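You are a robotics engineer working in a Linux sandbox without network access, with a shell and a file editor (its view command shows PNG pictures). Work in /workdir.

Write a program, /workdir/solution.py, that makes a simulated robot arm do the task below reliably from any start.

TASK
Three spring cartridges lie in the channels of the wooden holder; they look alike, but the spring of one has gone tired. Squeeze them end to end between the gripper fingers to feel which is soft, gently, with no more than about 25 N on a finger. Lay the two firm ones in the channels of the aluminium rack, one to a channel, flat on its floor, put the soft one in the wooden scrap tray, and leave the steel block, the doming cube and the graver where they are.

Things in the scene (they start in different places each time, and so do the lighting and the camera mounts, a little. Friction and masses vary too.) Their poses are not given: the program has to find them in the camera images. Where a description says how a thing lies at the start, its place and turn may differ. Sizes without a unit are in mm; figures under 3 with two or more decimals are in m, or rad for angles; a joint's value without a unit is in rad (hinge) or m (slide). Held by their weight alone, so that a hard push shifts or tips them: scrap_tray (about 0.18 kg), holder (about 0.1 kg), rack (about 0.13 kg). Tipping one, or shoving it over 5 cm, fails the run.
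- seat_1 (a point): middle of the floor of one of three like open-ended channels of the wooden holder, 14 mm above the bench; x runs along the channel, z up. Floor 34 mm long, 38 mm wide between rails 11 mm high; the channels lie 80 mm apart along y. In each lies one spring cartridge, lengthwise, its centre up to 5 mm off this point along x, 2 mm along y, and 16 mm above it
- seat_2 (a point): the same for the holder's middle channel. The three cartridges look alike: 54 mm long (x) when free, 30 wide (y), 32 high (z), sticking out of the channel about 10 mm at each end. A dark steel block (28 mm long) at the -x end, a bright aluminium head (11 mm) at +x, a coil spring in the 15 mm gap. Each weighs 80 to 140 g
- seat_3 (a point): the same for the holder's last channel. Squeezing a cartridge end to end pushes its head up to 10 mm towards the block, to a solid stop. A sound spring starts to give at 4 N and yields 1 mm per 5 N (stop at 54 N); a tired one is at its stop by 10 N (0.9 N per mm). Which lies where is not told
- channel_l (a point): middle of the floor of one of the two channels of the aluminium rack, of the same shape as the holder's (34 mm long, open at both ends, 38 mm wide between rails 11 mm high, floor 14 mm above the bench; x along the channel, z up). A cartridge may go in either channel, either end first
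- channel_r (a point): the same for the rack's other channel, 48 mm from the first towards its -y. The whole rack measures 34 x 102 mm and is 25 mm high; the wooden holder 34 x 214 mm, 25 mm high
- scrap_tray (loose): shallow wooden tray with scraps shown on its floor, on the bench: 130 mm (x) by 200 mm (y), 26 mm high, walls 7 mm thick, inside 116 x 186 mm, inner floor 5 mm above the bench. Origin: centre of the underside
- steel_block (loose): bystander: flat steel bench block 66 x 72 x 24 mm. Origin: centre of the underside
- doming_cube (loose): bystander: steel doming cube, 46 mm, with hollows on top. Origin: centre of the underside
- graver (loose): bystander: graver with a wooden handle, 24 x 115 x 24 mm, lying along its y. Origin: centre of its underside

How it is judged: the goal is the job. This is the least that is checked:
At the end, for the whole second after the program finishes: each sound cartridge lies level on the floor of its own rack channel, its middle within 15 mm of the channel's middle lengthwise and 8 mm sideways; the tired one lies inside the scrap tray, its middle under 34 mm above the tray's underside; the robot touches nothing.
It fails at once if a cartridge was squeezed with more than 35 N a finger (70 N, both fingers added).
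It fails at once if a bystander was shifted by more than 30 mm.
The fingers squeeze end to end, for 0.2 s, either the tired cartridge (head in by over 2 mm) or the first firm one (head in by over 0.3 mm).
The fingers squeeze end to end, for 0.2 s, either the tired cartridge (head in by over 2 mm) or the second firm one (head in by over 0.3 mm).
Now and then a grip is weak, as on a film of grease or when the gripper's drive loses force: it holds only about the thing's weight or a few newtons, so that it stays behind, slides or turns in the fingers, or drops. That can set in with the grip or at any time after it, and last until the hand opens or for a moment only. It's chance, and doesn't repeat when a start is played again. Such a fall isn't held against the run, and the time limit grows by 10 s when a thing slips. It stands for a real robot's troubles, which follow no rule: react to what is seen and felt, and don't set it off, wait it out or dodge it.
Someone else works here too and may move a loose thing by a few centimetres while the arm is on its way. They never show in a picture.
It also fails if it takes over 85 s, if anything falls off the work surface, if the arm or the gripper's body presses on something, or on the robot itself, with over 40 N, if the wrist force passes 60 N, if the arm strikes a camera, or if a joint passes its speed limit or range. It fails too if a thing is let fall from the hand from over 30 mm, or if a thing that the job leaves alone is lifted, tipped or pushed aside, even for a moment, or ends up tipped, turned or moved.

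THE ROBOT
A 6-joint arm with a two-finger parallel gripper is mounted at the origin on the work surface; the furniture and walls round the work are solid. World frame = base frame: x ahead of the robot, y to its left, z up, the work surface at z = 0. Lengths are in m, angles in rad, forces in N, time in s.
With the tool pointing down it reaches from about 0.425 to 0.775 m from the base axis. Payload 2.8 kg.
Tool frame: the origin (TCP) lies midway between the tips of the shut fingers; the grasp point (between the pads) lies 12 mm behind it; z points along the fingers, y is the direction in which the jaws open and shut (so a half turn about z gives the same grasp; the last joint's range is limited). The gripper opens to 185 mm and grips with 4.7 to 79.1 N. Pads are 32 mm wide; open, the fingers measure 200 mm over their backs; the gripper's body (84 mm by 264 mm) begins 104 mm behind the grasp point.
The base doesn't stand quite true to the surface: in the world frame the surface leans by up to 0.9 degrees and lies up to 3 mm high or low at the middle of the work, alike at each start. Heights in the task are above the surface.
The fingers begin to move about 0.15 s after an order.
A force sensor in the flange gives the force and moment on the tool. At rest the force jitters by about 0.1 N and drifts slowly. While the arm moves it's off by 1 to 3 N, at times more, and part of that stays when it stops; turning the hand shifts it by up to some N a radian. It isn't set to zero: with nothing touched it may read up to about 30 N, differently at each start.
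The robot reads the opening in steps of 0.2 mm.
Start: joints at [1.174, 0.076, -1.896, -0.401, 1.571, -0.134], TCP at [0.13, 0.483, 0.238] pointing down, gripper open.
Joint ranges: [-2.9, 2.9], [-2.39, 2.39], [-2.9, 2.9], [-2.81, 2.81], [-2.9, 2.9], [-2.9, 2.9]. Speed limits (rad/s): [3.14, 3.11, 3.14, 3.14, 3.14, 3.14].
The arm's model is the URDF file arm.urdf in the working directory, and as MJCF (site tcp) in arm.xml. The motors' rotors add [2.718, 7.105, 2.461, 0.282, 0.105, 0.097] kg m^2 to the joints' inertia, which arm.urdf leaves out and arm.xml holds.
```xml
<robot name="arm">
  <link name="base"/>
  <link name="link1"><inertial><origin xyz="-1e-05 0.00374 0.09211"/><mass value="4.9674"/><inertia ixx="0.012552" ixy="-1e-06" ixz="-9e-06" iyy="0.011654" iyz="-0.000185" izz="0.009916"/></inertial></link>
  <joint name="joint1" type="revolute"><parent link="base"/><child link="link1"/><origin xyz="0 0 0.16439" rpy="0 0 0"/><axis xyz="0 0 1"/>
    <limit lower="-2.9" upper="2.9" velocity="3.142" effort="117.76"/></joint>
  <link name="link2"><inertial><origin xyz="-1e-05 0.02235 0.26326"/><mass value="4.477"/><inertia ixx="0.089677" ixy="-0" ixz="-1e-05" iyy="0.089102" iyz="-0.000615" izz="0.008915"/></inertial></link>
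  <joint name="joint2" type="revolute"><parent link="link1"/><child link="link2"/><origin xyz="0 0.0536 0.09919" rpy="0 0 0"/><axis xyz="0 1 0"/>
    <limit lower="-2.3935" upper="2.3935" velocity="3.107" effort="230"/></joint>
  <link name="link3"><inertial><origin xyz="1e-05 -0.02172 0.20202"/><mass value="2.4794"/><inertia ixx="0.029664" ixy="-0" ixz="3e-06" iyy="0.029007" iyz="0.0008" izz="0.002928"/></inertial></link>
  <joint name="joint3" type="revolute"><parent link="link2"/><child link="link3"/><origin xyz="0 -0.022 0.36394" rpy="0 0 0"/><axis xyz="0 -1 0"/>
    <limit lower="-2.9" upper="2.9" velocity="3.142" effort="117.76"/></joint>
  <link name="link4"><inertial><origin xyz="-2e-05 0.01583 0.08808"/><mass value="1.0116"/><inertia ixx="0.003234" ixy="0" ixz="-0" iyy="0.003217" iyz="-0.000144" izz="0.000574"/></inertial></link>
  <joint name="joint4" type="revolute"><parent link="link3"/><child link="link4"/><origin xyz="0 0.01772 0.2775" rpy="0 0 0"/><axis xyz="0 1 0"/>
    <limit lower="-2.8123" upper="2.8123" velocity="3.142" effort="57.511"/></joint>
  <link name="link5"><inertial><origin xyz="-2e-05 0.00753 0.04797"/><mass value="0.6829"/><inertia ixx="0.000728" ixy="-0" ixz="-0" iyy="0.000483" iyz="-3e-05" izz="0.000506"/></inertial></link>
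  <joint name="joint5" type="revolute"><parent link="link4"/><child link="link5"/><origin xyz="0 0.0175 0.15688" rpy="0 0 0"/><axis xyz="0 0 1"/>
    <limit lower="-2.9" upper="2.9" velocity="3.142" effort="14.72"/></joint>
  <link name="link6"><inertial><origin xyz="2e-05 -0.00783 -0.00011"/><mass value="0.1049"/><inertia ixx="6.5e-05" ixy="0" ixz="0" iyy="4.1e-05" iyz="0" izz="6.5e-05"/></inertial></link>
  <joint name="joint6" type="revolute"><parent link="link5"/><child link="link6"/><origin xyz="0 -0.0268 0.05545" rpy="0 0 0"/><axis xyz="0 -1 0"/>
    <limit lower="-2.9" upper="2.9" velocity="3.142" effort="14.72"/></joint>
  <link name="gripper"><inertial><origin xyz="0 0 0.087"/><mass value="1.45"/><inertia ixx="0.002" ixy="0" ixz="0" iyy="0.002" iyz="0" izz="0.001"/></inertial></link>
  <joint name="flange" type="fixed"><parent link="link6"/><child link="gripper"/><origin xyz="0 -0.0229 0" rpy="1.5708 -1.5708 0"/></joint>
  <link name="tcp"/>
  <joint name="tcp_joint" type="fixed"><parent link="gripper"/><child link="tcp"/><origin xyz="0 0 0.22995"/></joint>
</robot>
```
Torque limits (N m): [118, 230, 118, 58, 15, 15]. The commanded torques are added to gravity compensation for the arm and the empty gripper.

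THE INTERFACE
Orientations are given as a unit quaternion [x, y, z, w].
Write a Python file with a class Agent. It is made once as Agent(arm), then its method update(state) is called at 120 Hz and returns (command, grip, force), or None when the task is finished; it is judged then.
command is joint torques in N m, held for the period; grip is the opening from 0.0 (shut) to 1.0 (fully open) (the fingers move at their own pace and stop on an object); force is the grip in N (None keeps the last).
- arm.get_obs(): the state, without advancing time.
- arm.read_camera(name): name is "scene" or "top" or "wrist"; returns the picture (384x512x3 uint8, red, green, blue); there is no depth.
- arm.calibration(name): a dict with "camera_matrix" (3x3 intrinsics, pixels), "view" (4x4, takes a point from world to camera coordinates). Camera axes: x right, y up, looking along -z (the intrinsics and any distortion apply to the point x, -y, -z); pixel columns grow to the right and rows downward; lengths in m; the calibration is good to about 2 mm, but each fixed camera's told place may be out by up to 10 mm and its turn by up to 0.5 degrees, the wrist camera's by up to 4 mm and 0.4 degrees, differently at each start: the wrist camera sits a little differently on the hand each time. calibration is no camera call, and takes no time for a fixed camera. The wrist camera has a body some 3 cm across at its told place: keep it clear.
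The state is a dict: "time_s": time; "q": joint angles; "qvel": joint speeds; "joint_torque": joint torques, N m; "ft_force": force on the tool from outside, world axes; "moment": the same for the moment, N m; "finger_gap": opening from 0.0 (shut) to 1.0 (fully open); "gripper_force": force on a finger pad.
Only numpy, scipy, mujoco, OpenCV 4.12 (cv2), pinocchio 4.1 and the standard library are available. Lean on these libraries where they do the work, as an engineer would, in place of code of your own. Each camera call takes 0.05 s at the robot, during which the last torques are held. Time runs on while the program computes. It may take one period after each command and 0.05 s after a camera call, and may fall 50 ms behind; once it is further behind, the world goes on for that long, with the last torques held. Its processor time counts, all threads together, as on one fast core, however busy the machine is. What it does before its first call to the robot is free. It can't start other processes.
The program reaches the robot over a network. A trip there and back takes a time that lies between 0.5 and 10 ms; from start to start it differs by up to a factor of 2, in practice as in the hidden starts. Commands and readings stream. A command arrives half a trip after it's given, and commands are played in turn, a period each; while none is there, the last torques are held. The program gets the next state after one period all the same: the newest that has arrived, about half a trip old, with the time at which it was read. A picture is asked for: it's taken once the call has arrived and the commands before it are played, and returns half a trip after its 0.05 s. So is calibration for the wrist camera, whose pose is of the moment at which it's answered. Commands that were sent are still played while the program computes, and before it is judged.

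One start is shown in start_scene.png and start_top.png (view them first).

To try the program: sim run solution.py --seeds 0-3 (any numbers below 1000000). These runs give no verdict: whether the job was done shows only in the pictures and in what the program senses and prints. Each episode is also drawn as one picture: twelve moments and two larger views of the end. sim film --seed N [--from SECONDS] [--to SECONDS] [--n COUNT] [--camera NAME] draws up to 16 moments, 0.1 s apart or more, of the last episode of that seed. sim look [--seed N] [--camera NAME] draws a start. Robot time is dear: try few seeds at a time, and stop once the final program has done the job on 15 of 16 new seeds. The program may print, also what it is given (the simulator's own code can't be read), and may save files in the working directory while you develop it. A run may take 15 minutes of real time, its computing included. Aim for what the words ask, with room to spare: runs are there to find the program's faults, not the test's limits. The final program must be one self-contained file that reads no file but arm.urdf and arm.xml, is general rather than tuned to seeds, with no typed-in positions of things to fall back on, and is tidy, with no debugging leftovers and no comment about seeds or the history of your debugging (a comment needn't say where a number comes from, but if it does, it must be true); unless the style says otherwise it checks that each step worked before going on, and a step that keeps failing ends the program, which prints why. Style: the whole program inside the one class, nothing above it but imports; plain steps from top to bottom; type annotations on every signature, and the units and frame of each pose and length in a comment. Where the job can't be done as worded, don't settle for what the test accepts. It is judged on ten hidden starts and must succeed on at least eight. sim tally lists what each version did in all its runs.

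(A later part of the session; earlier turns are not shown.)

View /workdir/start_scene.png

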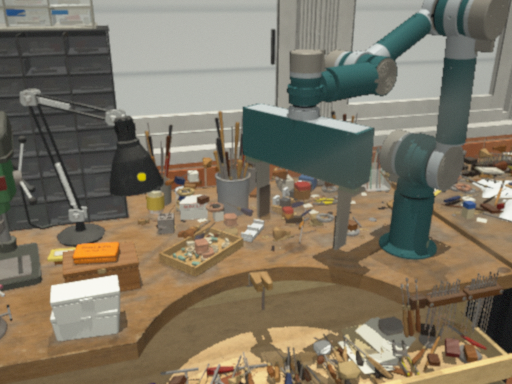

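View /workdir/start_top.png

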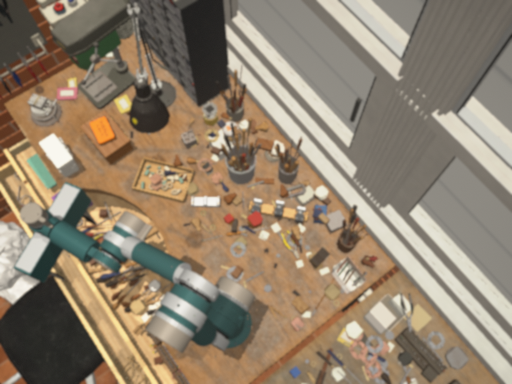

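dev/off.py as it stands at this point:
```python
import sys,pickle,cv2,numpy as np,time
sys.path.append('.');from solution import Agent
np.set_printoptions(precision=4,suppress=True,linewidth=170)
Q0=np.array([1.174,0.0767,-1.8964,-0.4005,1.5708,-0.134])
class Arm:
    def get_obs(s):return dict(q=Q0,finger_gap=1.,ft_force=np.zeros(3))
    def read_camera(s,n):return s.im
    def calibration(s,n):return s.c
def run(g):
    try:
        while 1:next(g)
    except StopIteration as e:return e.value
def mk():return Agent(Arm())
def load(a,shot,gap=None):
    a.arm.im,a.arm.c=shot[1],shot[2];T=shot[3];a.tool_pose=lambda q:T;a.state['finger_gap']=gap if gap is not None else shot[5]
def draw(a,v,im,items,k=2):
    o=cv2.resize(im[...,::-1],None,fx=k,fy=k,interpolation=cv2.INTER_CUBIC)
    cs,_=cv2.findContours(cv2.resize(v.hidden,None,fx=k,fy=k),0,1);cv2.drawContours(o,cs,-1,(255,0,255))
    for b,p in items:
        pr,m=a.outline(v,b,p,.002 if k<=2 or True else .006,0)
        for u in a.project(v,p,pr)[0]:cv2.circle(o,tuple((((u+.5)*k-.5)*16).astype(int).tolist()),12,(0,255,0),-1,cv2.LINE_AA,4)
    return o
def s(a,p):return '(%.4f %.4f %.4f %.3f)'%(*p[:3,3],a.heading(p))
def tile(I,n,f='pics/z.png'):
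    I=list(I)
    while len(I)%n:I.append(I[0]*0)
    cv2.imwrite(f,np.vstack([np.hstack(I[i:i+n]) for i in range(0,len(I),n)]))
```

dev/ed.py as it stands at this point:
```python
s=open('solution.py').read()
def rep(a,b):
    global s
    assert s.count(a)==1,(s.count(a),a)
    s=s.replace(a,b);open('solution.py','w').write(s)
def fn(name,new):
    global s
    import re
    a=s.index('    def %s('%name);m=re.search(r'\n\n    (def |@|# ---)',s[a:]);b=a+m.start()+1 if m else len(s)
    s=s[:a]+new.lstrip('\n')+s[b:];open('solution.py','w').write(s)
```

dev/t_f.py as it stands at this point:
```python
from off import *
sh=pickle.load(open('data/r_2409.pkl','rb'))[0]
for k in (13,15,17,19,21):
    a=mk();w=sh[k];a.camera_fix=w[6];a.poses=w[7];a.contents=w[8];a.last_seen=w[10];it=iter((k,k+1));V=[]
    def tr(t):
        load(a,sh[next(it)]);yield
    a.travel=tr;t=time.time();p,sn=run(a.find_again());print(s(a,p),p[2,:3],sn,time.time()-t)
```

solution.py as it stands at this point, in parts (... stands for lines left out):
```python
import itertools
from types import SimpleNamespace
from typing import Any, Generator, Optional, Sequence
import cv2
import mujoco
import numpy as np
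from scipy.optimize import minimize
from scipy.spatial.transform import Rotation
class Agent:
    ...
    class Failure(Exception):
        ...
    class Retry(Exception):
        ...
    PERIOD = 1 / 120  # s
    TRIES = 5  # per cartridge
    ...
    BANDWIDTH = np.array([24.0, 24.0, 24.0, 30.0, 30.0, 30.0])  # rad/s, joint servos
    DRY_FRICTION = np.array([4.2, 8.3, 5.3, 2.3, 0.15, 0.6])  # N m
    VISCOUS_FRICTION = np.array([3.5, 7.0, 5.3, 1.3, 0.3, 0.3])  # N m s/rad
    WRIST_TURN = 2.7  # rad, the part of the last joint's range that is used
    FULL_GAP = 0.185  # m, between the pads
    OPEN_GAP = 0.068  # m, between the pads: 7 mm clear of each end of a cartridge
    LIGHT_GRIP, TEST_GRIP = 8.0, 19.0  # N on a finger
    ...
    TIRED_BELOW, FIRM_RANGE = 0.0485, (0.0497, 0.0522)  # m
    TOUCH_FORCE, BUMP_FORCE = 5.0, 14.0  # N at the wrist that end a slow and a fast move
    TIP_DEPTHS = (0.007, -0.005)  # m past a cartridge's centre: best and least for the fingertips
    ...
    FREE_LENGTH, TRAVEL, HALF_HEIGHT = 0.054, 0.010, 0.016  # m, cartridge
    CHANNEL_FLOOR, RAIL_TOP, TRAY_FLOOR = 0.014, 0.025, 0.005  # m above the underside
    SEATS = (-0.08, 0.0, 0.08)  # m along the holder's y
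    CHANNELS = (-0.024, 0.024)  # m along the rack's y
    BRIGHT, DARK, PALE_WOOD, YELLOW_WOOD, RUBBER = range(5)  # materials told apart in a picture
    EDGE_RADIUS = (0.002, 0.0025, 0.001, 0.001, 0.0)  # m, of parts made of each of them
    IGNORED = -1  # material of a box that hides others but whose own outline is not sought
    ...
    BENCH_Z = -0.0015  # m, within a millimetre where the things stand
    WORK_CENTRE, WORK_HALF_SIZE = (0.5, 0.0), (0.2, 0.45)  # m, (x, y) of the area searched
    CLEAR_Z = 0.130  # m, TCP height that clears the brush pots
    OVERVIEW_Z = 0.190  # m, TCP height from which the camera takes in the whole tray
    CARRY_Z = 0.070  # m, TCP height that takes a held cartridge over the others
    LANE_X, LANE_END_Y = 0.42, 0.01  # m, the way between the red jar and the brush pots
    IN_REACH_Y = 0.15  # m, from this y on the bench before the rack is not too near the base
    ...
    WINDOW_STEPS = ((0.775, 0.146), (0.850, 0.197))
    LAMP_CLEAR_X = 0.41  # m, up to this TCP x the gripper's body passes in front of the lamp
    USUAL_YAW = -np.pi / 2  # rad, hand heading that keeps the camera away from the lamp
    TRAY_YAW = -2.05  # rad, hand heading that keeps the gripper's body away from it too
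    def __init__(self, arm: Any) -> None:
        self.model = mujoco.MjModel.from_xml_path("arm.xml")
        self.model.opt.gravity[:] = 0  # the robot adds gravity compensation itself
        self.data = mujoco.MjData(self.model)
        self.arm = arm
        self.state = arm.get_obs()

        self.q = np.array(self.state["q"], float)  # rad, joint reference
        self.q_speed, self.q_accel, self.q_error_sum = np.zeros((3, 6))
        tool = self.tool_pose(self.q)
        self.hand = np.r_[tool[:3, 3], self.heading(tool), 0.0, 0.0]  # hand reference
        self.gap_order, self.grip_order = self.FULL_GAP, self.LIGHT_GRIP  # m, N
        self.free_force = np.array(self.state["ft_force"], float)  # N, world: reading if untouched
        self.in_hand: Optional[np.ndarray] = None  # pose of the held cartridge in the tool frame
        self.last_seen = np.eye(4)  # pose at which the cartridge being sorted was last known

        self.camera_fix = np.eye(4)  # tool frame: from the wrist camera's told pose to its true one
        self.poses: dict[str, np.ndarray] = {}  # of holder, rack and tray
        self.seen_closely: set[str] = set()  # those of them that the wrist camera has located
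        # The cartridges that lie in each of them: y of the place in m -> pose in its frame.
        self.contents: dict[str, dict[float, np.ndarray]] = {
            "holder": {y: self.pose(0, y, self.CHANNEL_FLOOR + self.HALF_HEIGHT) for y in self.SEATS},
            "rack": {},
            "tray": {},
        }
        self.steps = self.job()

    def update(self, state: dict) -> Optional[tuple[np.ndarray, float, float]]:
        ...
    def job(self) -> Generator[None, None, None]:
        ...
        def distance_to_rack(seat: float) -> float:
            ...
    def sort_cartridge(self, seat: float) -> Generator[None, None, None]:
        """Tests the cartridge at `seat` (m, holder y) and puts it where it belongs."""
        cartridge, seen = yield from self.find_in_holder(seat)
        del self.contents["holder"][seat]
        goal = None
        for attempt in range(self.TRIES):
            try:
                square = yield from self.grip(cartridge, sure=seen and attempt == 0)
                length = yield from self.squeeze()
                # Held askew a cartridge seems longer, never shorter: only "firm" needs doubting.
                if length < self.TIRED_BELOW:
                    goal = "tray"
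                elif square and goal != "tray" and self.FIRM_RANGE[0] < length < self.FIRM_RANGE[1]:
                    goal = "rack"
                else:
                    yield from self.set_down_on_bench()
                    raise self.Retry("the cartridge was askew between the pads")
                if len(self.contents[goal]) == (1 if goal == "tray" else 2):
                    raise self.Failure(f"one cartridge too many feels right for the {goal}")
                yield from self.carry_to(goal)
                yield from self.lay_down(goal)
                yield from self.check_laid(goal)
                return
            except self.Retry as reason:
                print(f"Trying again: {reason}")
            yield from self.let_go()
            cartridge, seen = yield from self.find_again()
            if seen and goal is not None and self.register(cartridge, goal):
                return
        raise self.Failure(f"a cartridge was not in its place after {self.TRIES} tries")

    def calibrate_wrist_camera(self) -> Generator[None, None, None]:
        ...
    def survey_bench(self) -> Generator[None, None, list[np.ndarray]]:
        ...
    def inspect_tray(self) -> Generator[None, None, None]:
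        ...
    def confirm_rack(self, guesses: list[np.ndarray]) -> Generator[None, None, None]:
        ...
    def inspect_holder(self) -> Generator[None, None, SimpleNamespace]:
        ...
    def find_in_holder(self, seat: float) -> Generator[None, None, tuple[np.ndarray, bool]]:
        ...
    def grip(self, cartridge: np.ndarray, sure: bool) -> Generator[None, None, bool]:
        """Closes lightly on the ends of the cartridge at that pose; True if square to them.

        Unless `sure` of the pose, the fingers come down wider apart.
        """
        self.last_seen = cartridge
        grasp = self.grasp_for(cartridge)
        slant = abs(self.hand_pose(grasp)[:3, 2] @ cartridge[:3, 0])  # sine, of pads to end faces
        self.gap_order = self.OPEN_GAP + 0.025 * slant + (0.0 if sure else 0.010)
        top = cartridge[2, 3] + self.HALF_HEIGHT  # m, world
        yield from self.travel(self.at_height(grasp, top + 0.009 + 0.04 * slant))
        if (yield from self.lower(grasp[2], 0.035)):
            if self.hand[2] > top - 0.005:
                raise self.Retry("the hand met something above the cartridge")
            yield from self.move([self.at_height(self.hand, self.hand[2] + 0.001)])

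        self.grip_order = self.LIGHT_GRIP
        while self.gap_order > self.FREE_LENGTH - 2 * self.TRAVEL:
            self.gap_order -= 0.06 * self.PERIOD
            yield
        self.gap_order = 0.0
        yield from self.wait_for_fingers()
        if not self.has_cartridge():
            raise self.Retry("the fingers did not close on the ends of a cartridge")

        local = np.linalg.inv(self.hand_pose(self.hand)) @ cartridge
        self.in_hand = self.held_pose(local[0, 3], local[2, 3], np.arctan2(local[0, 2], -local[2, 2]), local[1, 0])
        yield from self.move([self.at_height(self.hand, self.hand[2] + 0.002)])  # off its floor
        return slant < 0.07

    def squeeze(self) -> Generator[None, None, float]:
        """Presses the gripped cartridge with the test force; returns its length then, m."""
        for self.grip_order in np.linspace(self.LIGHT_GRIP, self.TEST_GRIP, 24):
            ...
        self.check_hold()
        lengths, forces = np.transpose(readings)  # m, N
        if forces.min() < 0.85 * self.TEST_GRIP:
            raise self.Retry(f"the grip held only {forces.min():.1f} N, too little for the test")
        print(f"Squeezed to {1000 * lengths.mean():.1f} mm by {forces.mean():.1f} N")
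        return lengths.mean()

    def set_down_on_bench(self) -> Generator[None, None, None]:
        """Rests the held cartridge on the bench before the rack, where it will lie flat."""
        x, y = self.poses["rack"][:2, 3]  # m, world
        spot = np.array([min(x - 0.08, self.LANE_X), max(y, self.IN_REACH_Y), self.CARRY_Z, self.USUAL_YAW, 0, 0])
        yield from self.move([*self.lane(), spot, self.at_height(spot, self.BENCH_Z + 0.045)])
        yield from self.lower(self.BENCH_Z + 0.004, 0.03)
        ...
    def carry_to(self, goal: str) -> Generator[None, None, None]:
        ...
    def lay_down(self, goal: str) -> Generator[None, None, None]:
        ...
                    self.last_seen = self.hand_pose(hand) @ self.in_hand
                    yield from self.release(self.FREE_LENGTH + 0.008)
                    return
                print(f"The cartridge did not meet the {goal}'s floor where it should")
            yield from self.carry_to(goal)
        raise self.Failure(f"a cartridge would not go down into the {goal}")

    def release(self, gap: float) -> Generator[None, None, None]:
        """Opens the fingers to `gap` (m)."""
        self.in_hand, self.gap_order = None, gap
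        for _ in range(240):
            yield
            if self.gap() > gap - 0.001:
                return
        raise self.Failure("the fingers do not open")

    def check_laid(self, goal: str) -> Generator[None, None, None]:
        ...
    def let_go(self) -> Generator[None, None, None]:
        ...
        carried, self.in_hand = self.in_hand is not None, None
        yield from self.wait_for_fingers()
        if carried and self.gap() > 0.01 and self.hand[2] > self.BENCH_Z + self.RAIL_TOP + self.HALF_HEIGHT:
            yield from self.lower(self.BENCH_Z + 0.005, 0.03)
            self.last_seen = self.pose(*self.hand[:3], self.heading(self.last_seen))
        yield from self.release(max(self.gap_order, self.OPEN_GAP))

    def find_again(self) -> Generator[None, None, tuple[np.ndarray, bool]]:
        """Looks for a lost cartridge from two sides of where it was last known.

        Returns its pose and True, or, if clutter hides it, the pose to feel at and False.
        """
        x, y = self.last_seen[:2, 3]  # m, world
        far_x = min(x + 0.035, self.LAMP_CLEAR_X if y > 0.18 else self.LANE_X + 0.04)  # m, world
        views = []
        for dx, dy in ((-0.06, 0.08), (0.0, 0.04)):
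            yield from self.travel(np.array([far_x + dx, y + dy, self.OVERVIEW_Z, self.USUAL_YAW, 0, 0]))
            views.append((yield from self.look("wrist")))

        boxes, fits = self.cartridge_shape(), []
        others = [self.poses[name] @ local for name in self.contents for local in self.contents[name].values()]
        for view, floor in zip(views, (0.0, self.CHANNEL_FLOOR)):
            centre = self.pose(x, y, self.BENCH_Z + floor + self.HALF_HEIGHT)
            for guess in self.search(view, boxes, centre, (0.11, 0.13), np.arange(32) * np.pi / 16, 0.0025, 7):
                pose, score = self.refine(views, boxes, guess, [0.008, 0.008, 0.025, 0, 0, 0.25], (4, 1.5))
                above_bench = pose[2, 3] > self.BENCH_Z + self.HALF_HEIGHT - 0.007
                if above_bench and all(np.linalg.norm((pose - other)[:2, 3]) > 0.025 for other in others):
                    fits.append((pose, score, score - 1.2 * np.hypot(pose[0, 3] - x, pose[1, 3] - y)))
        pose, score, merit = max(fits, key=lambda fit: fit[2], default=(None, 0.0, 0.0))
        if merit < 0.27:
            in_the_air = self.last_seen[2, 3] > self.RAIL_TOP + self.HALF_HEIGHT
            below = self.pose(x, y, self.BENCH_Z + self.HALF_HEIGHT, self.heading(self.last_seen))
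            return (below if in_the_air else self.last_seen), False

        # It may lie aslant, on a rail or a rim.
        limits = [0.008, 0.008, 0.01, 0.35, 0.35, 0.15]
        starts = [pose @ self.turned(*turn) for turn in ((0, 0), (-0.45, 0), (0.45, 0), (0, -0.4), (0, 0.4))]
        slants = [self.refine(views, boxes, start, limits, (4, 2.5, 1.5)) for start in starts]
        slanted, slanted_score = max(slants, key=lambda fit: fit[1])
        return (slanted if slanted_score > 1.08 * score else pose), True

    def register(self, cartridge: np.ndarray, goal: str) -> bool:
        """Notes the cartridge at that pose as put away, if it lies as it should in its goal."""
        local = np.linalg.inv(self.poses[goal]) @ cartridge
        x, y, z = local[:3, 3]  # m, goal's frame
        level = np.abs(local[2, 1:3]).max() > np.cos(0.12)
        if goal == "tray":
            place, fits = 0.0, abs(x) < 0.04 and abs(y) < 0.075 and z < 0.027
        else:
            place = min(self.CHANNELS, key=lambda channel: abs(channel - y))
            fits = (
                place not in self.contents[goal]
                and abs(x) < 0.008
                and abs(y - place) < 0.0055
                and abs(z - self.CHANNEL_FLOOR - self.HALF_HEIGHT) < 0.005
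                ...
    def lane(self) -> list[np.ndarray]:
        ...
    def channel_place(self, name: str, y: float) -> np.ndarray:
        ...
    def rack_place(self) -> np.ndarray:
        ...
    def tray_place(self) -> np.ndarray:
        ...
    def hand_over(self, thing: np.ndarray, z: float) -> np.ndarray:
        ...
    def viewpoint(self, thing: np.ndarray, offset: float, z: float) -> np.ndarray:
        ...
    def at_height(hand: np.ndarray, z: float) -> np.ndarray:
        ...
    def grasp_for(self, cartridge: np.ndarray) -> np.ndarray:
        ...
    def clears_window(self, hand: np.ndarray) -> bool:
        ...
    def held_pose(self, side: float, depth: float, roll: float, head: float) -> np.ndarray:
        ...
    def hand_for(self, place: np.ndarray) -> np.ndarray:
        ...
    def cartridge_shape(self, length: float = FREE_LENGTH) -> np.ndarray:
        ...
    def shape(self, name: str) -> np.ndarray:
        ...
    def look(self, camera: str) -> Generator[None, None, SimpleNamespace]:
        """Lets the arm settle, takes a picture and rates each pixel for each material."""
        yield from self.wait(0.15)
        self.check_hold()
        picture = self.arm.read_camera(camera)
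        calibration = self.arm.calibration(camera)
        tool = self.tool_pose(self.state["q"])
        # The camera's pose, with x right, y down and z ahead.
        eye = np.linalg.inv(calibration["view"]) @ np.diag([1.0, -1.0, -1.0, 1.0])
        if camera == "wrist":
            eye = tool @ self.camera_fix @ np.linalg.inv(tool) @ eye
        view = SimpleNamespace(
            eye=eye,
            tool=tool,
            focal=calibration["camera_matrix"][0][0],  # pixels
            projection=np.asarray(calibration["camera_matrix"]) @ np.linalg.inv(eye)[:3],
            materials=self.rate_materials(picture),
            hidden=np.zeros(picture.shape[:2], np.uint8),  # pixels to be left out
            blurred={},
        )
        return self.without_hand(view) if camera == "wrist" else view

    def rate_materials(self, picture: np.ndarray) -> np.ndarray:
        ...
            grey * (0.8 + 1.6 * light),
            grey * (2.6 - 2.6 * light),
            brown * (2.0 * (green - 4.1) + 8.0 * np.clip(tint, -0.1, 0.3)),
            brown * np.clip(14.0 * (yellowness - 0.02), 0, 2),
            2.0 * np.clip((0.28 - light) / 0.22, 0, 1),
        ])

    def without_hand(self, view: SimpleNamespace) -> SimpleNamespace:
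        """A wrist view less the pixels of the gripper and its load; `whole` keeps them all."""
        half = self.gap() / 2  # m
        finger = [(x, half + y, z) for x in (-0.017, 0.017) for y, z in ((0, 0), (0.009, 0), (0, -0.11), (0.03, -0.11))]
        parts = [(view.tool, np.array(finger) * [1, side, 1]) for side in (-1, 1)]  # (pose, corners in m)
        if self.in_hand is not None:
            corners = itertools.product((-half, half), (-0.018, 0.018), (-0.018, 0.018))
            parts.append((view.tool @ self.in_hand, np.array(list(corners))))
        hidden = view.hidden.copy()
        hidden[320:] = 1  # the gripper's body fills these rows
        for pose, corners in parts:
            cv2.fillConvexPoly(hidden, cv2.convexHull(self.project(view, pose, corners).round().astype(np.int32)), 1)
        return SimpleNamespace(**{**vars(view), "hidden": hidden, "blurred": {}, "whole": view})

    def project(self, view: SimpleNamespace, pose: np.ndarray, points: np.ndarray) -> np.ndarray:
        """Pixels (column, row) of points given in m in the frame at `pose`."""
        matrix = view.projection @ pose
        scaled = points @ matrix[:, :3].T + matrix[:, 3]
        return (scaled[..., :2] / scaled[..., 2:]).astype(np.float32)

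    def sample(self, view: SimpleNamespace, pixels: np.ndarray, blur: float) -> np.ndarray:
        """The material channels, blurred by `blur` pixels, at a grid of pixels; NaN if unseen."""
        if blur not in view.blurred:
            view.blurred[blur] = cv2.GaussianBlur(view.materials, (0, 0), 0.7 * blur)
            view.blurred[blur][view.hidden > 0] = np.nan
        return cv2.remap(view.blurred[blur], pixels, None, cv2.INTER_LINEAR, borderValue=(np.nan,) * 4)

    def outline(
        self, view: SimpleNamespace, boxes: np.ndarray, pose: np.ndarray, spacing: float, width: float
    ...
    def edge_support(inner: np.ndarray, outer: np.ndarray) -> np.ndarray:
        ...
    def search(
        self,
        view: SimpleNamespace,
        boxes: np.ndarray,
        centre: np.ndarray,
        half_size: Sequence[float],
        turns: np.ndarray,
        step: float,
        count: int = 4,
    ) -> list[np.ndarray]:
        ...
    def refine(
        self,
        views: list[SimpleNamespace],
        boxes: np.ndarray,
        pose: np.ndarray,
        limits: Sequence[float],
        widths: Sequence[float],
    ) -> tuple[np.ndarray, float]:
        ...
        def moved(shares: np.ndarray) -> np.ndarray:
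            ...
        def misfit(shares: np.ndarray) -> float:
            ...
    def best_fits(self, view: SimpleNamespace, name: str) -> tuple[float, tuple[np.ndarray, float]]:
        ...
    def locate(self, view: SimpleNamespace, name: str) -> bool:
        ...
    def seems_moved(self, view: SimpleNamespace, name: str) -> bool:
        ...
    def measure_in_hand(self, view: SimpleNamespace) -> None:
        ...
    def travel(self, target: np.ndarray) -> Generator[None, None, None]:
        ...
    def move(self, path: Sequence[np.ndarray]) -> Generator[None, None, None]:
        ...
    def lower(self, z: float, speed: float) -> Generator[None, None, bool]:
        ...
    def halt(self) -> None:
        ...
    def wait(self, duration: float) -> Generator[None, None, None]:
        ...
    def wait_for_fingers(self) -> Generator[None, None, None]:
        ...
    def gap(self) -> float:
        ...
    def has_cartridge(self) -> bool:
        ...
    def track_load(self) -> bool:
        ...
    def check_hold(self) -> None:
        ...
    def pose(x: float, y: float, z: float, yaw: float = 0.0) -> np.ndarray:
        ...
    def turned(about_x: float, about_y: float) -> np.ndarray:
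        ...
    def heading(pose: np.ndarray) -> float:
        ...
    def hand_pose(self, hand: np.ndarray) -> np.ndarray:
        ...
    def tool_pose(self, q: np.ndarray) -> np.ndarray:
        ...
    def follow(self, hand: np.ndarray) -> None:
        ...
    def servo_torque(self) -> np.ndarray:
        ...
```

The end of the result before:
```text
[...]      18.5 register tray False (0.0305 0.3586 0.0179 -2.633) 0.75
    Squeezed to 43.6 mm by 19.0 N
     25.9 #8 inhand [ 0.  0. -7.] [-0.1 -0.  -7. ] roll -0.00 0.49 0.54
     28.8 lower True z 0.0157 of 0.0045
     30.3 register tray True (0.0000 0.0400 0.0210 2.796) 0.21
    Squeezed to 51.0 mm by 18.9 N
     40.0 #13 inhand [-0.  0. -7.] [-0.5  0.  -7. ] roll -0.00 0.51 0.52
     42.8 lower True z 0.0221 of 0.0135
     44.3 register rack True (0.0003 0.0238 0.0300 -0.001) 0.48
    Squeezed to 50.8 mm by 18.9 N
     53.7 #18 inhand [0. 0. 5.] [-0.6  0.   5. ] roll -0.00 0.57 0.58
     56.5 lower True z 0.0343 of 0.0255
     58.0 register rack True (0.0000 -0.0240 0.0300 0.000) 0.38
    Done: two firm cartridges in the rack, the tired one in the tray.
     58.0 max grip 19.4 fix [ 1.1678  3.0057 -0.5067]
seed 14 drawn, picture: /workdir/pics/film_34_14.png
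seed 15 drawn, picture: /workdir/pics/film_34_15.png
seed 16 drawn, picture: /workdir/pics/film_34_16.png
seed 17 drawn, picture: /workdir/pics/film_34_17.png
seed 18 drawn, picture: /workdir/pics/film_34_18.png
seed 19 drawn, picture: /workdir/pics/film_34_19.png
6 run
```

```bash
cd /workdir; python - <<'E'
import sys;sys.path.insert(0,'dev')
from off import *
I=[]
for n,ks in((8846,(10,11,12,13,14,16)),(7548,(10,11,12,13,14,16))):
    sh=pickle.load(open('data/r_%d.pkl'%n,'rb'))[0]
    I+=[cv2.resize(sh[k][1][:260,110:410,::-1],None,fx=2,fy=2,interpolation=cv2.INTER_CUBIC) for k in ks]
tile(I,3)
E
```

View /workdir/pics/z.png

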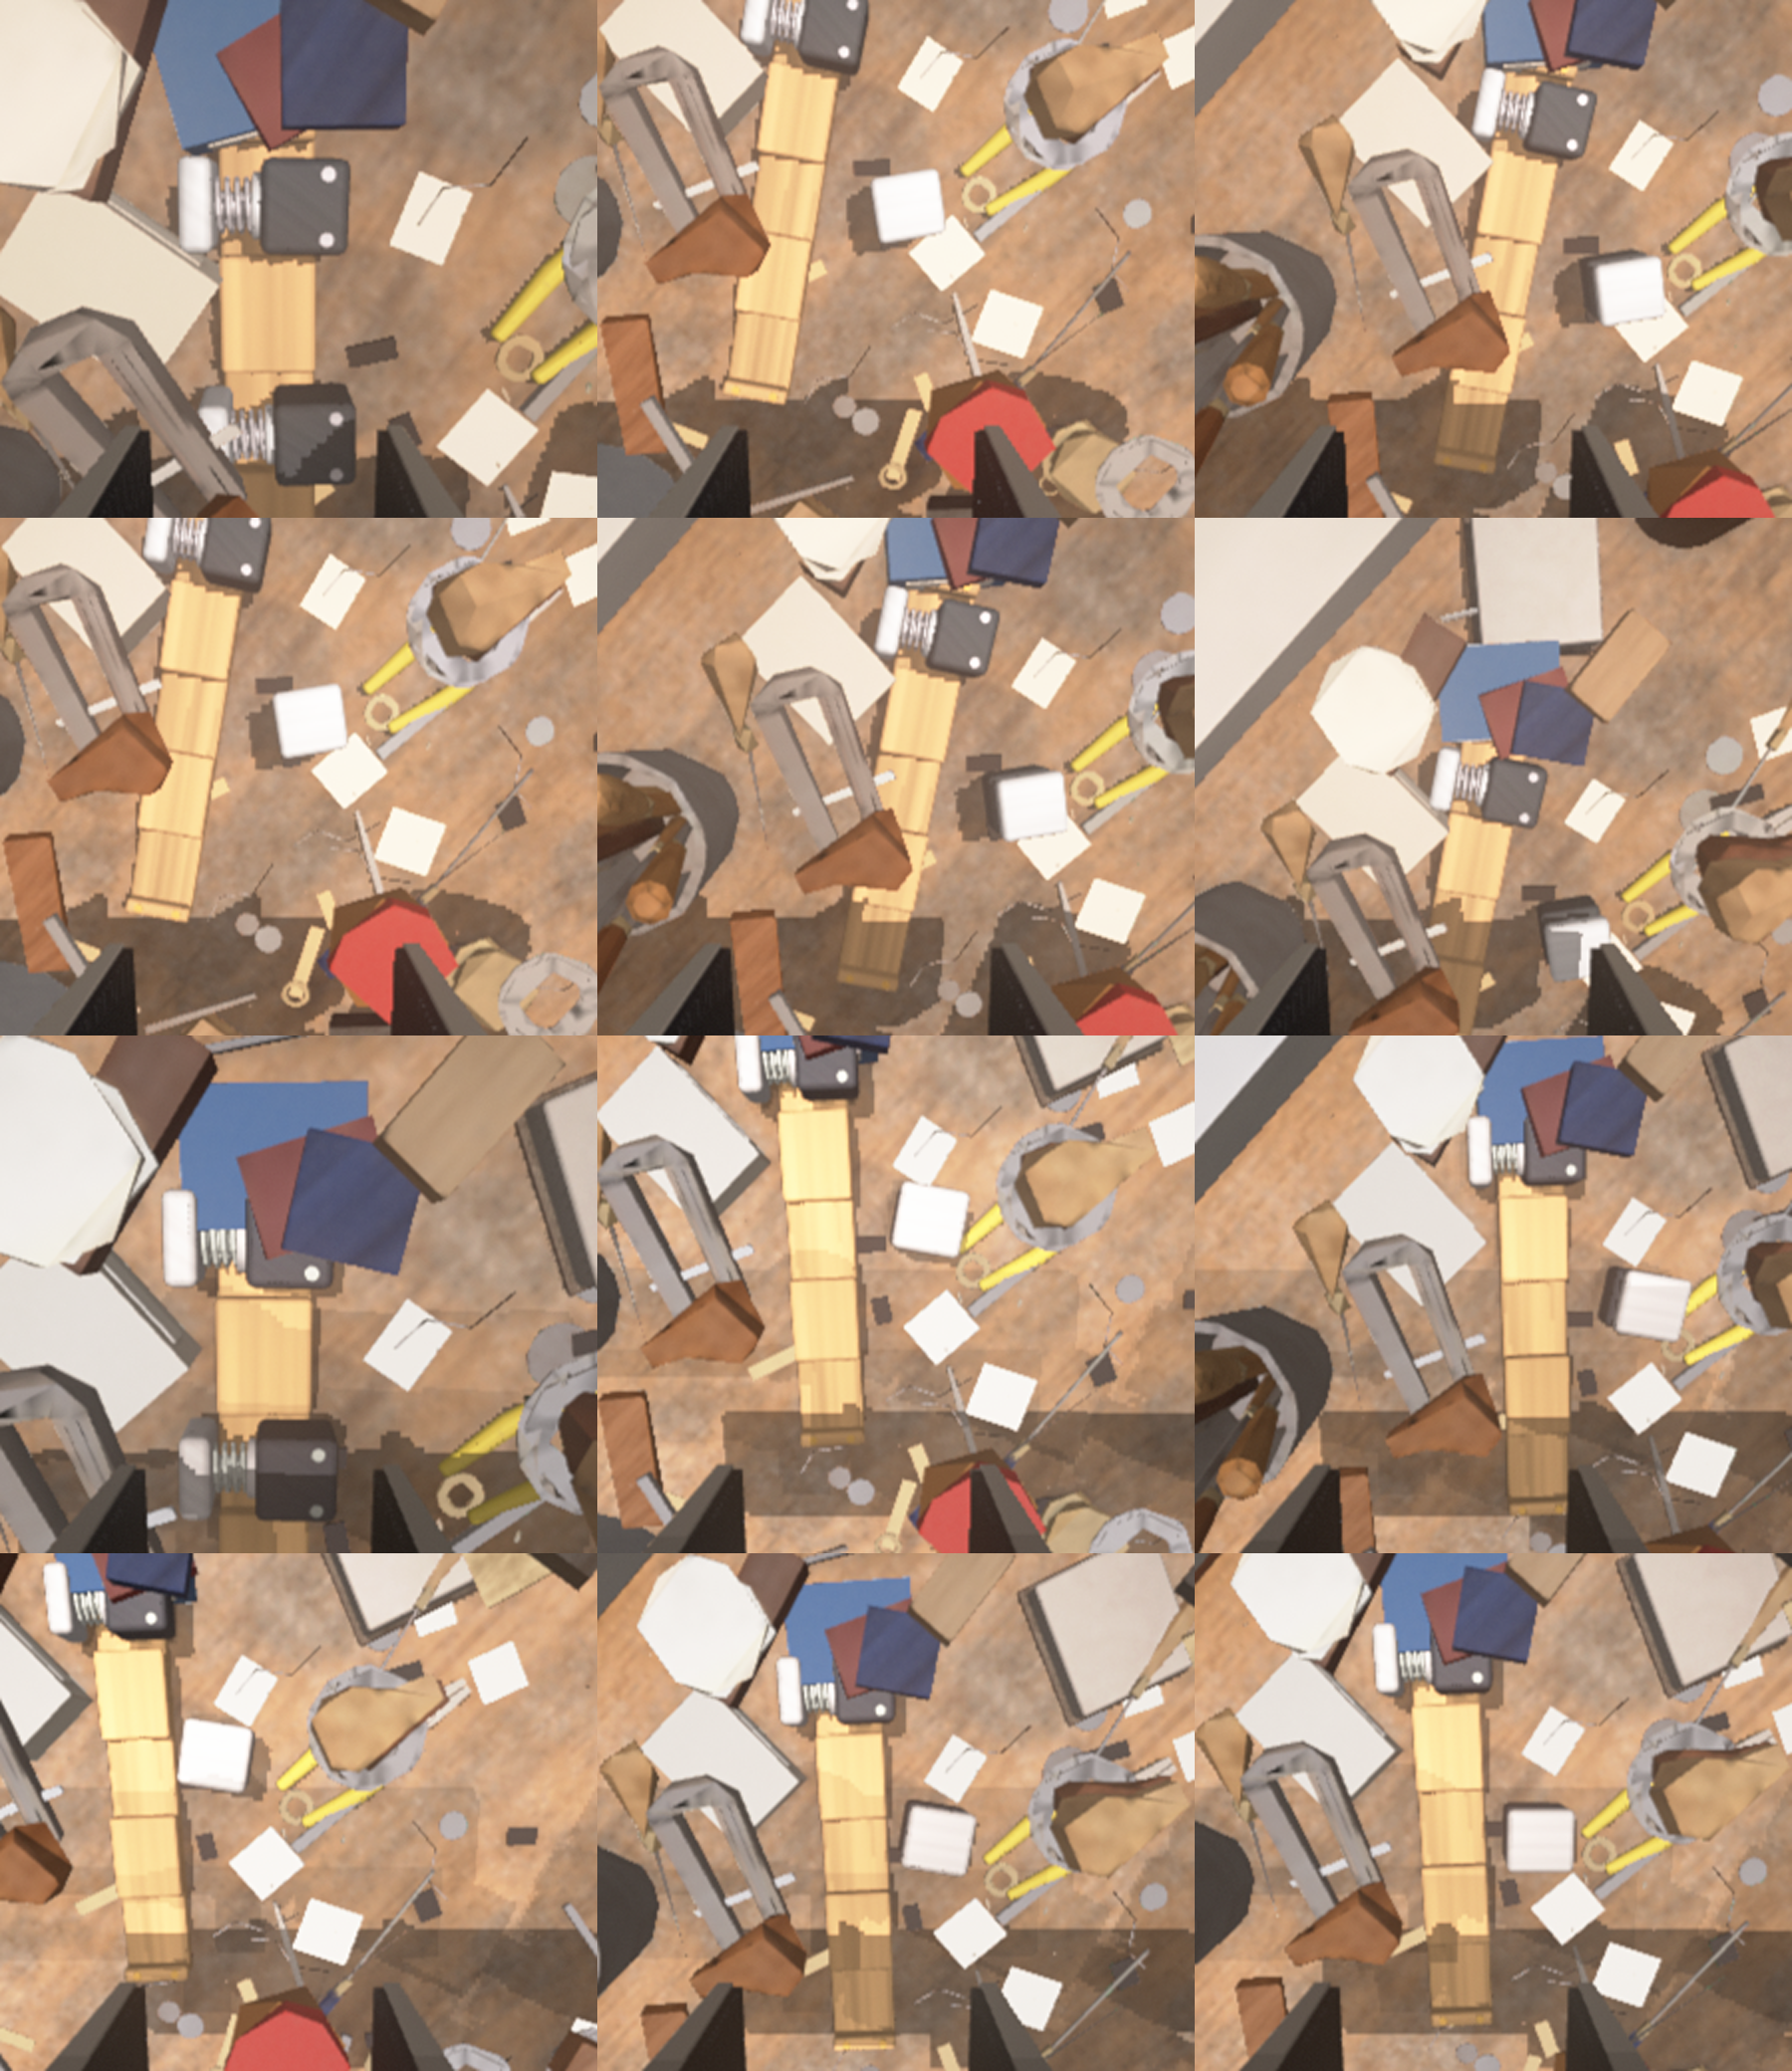

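```bash
cd /workdir; cat > dev/e8.py <<'E'
from ed import *
rep('''            try:
                square =''','''            try:
                if abs(cartridge[2, 0]) > 0.9:
                    yield from self.lay_flat(cartridge)
                    raise self.Retry("the cartridge stood on end")
                square =''')
rep('''            cartridge, seen = yield from self.find_again()
''','''            cartridge, seen = yield from self.find_again()
''')
rep('''        self.last_seen = cartridge
        grasp''','''        self.misses.append(cartridge)  # until the fingers show otherwise
        grasp''')
rep('''        self.last_seen = np.eye(4)  # pose at which the cartridge being sorted was last known
''','''        self.last_seen = np.eye(4)  # pose at which the cartridge being sorted was last known
        self.misses: list[np.ndarray] = []  # poses at which it has since been gripped in vain
''')
rep('''        goal = None
        for attempt''','''        self.last_seen, self.misses, goal = cartridge, [], None
        for attempt''')
rep('''
        local = np.linalg.inv(self.hand_pose(self.hand)) @ cartridge
''','''
        self.last_seen, self.misses = cartridge, []
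        local = np.linalg.inv(self.hand_pose(self.hand)) @ cartridge
''')
rep('''        yield from self.travel(self.at_height(grasp, top + 0.009 + 0.04 * slant))
''','''        top_in_channel = self.BENCH_Z + self.CHANNEL_FLOOR + 2 * self.HALF_HEIGHT  # m, world
        yield from self.travel(self.at_height(grasp, max(top, top_in_channel) + 0.009 + 0.04 * slant))
''')
rep('''        self.grip_order = self.LIGHT_GRIP
        while self.gap_order > self.FREE_LENGTH - 2 * self.TRAVEL:
            self.gap_order -= 0.06 * self.PERIOD
            yield
        self.gap_order = 0.0
        yield from self.wait_for_fingers()
''','''        yield from self.close_gently()
''')
rep('''    def release(''','''    def close_gently(self) -> Generator[None, None, None]:
        """Closes the fingers slowly, with the light force."""
        self.grip_order = self.LIGHT_GRIP
        while self.gap_order > self.FREE_LENGTH - 2 * self.TRAVEL:
            self.gap_order -= 0.06 * self.PERIOD
            yield
        self.gap_order = 0.0
        yield from self.wait_for_fingers()

    def release(''')
fn('set_down_on_bench','''
    def set_down_on_bench(self, tilt: float = 0.0) -> Generator[None, None, None]:
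        """Rests the load on the bench before the rack, the hand tilted by `tilt` (rad)."""
        x, y = self.poses["rack"][:2, 3]  # m, world
        spot = np.array([min(x - 0.08, self.LANE_X), max(y, self.IN_REACH_Y), self.CARRY_Z, self.USUAL_YAW, 0, 0])
        tilted = spot + [0, 0, 0, 0, tilt, 0]
        yield from self.move([*self.lane(), spot, tilted, self.at_height(tilted, self.BENCH_Z + 0.048)])
        if not (yield from self.lower(self.BENCH_Z + 0.004 + 0.016 * np.sin(tilt), 0.03)):
            raise self.Retry("the cartridge was not felt to meet the bench")
        self.last_seen = self.pose(*spot[:2], self.BENCH_Z + self.HALF_HEIGHT)
        yield from self.release(self.OPEN_GAP + 0.010)
        yield from self.move([self.at_height(tilted, self.CARRY_Z), spot])

    def lay_flat(self, cartridge: np.ndarray) -> Generator[None, None, None]:
        """Takes a standing cartridge by its sides and rests it tilted past its balance."""
        self.misses.append(cartridge)
        z = cartridge[2, 3] + 0.008  # m, world: the fingertips stay above any rail or rim
        hands = [self.hand_over(cartridge @ self.turned(turn, np.pi / 2), z) for turn in (0, np.pi / 2)]
        grasp = min(hands, key=lambda hand: abs(hand[3] - self.USUAL_YAW))
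        self.gap_order = self.FREE_LENGTH
        yield from self.travel(self.at_height(grasp, z + 0.03))
        if (yield from self.lower(z, 0.035)):
            raise self.Retry("the hand met something above the standing cartridge")
        yield from self.close_gently()
        if not 0.027 < self.gap() < 0.040:
            raise self.Retry("the fingers did not close on the sides of a cartridge")
        self.grip_order, self.last_seen, self.misses = self.TEST_GRIP, cartridge, []
        yield from self.set_down_on_bench(tilt=1.0)
''')
fn('find_again','''
    def find_again(self) -> Generator[None, None, tuple[np.ndarray, bool]]:
        """Looks for a lost cartridge from two sides of where it was last known.

        Returns its pose and True, or, if clutter hides it, the pose to feel at and False.
        """
        x, y = self.last_seen[:2, 3]  # m, world
        far_x = min(x + 0.035, self.LAMP_CLEAR_X if y > 0.18 else self.LANE_X + 0.04)  # m, world
        others = [self.poses[name] @ local for name in self.contents for local in self.contents[name].values()]
        views = []
        for dx, dy in ((-0.06, 0.08), (0.0, 0.04)):
            yield from self.travel(np.array([far_x + dx, y + dy, self.OVERVIEW_Z, self.USUAL_YAW, 0, 0]))
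            views.append((yield from self.look("wrist")))
            for other in others:
                self.hide(views[-1], other, self.box_corners(self.FREE_LENGTH / 2, 0.016, 0.017))

        lying = self.cartridge_shape()
        standing = lying[:, [2, 1, 0, 5, 4, 3, 6]]
        fits = []  # (merit, score, pose)
        for boxes, turns, pitch in ((lying, 32, 0.0), (standing, 8, -np.pi / 2)):
            height = boxes[:, 5].max()  # m, of its centre
            for view, floor in zip(views, (0.0, self.CHANNEL_FLOOR)):
                centre = self.pose(x, y, self.BENCH_Z + floor + height)
                for guess in self.search(view, boxes, centre, (0.11, 0.13), np.arange(turns) * np.pi / 16, 0.0025, 6):
                    pose, score = self.refine(views, boxes, guess, [0.008, 0.008, 0.025, 0, 0, 0.25], (4, 1.5))
                    if pose[2, 3] > self.BENCH_Z + height - 0.007:
                        # Nearness counts for a fit, a vain grip at the same place against it.
                        missed = sum(np.linalg.norm((pose - miss)[:2, 3]) < 0.012 for miss in self.misses)
                        merit = score - 1.2 * np.hypot(pose[0, 3] - x, pose[1, 3] - y) - 0.1 * missed
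                        fits.append((merit, score, pose @ self.turned(0, pitch)))
        merit, score, pose = max(fits, key=lambda fit: fit[0], default=(0.0, 0.0, None))
        if merit < 0.3:
            in_the_air = self.last_seen[2, 3] > self.RAIL_TOP + self.HALF_HEIGHT
            below = self.pose(x, y, self.BENCH_Z + self.HALF_HEIGHT, self.heading(self.last_seen))
            return (below if in_the_air else self.last_seen), False

        # It may lie aslant, on a rail or a rim.
        limits = [0.008, 0.008, 0.01, 0.35, 0.35, 0.15]
        starts = [pose @ self.turned(*turn) for turn in ((0, 0), (-0.45, 0), (0.45, 0), (0, -0.4), (0, 0.4))]
        slants = [self.refine(views, lying, start, limits, (4, 2.5, 1.5)) for start in starts]
        slanted, slanted_score = max(slants, key=lambda fit: fit[1])
        return (slanted if slanted_score > 1.08 * score else pose), True
''')
fn('without_hand','''
    def without_hand(self, view: SimpleNamespace) -> SimpleNamespace:
        """A wrist view less the pixels of the gripper and its load; `whole` keeps them all."""
        rest = SimpleNamespace(**{**vars(view), "hidden": view.hidden.copy(), "blurred": {}, "whole": view})
        rest.hidden[320:] = 1  # the gripper's body fills these rows
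        half = self.gap() / 2  # m
        profile = ((half, 0), (half + 0.009, 0), (half, -0.11), (half + 0.03, -0.11))  # m, a finger's tool y, z
        for side in (-1, 1):
            self.hide(rest, view.tool, np.array([(x, side * y, z) for x in (-0.017, 0.017) for y, z in profile]))
        if self.in_hand is not None:
            self.hide(rest, view.tool @ self.in_hand, self.box_corners(half, 0.018, 0.018))
        return rest

    def hide(self, view: SimpleNamespace, pose: np.ndarray, corners: np.ndarray) -> None:
        """Leaves out of a view the convex body with these corners (m, in the frame at `pose`)."""
        pixels = self.project(view, pose, corners).round().astype(np.int32)
        cv2.fillConvexPoly(view.hidden, cv2.convexHull(pixels), 1)

    @staticmethod
    def box_corners(*half_sizes: float) -> np.ndarray:
        """The corners (m) of a box about the origin."""
        return np.array(list(itertools.product(*((-half, half) for half in half_sizes))))
''')
rep("TRIES = 5 ","TRIES = 6 ")
E
python dev/e8.py; cat > dev/t_f.py <<'E'
from off import *
for n,ks in ((8846,(11,13)),(7548,(11,13,15)),(2409,(13,15)),(2306,(11,)),(2052,(16,18)),(8046,(6,)),(1562,(6,)),(7497,(7,)),(3296,(7,)),(8053,(6,))):
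  sh=pickle.load(open('data/r_%d.pkl'%n,'rb'))[0]
  for k in ks:
    a=mk();w=sh[k];a.camera_fix=w[6];a.poses=w[7];a.contents=w[8];a.last_seen=w[10];it=iter((k,k+1));V=[]
    def tr(t):
        load(a,sh[next(it)]);yield
    o=a.refine;F=[]
    def r(*x):
        y=o(*x);F.append((x[1][0,5]>0,y));return y
    a.refine=r
    a.travel=tr;t=time.time();p,sn=run(a.find_again());G=F[:24]
    print(n,k,s(a,p),p[2,:3].round(2),sn,'%.1f'%(time.time()-t),'lying %.2f standing %.2f'%(max(f[1][1] for f in G[:12]),max(f[1][1] for f in G[12:])),'elsewhere %.2f'%max(f[1][1] for f in G if np.linalg.norm((f[1][0]-p)[:2,3])>.025))
a=mk()
for x,y in((.33,.15),(.42,.15),(.36,.19)):
    a=mk();h=a.hand.copy();g=np.array([x,y,.07,-1.57,0,0])
    for u in np.linspace(0,1,200):a.follow(h+(g-h)*u)
    q0=a.q.copy()
    for u in np.linspace(0,1,200):a.follow(g+u*np.array([0,0,-.04,0,1,0]))
    print(q0,a.q)
E
OMP_NUM_THREADS=1 python dev/t_f.py
```

```text
8846 11 (0.3819 -0.1435 0.0283 0.184) [1. 0. 0.] True 0.9 lying 0.35 standing 0.52 elsewhere 0.37
8846 13 (0.3821 -0.1448 0.0274 0.164) [1. 0. 0.] True 1.1 lying 0.35 standing 0.52 elsewhere 0.37
7548 11 (0.3690 -0.1735 0.0291 -0.110) [1. 0. 0.] True 1.5 lying 0.38 standing 0.56 elsewhere 0.38
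7548 13 (0.3806 -0.1750 0.0236 1.358) [1. 0. 0.] True 1.5 lying 0.34 standing 0.52 elsewhere 0.38
7548 15 (0.3780 -0.1608 0.0213 -0.025) [1. 0. 0.] True 1.5 lying 0.33 standing 0.57 elsewhere 0.41
2409 13 (0.4165 0.1018 0.0184 -0.180) [0. 0. 1.] True 1.0 lying 0.44 standing 0.51 elsewhere 0.25
2409 15 (0.4066 0.1047 0.0265 -0.088) [1. 0. 0.] True 1.0 lying 0.43 standing 0.50 elsewhere 0.26
2306 11 (0.3964 -0.1308 0.0174 0.156) [0. 0. 1.] True 1.4 lying 0.69 standing 0.40 elsewhere 0.38
2052 16 (0.4047 -0.2137 0.0209 -0.552) [0.28 0.02 0.96] True 0.9 lying 0.63 standing 0.50 elsewhere 0.35
2052 18 (0.3685 0.1504 0.0152 -0.002) [0. 0. 1.] True 0.9 lying 0.76 standing 0.57 elsewhere 0.39
8046 6 (0.4032 0.0141 0.0160 0.221) [0. 0. 1.] True 1.4 lying 0.73 standing 0.50 elsewhere 0.32
1562 6 (0.4062 0.0254 0.0166 0.381) [0. 0. 1.] True 1.4 lying 0.76 standing 0.51 elsewhere 0.36
7497 7 (0.5006 0.3024 0.0224 -0.244) [0. 0. 1.] True 1.0 lying 0.43 standing 0.38 elsewhere 0.22
3296 7 (0.4662 0.3035 0.0201 -0.638) [0. 0. 1.] True 1.1 lying 0.66 standing 0.38 elsewhere 0.30
8053 6 (0.4075 0.1067 0.0285 -0.095) [0. 0. 1.] True 1.1 lying 0.69 standing 0.44 elsewhere 0.33
[ 0.2412  0.2152 -2.6854 -1.3297  1.5708  1.8112] [ 0.7307  0.5911 -1.9679 -0.1839  0.893   2.5984]
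[ 0.1926  0.3441 -2.4062 -1.1795  1.5708  1.7626] [ 0.625   0.7045 -1.7632 -0.1584  0.8193  2.4981]
[ 0.3207  0.2834 -2.5376 -1.2501  1.5708  1.8907] [ 0.7484  0.677  -1.7621 -0.0543  0.9058  2.6139]
```

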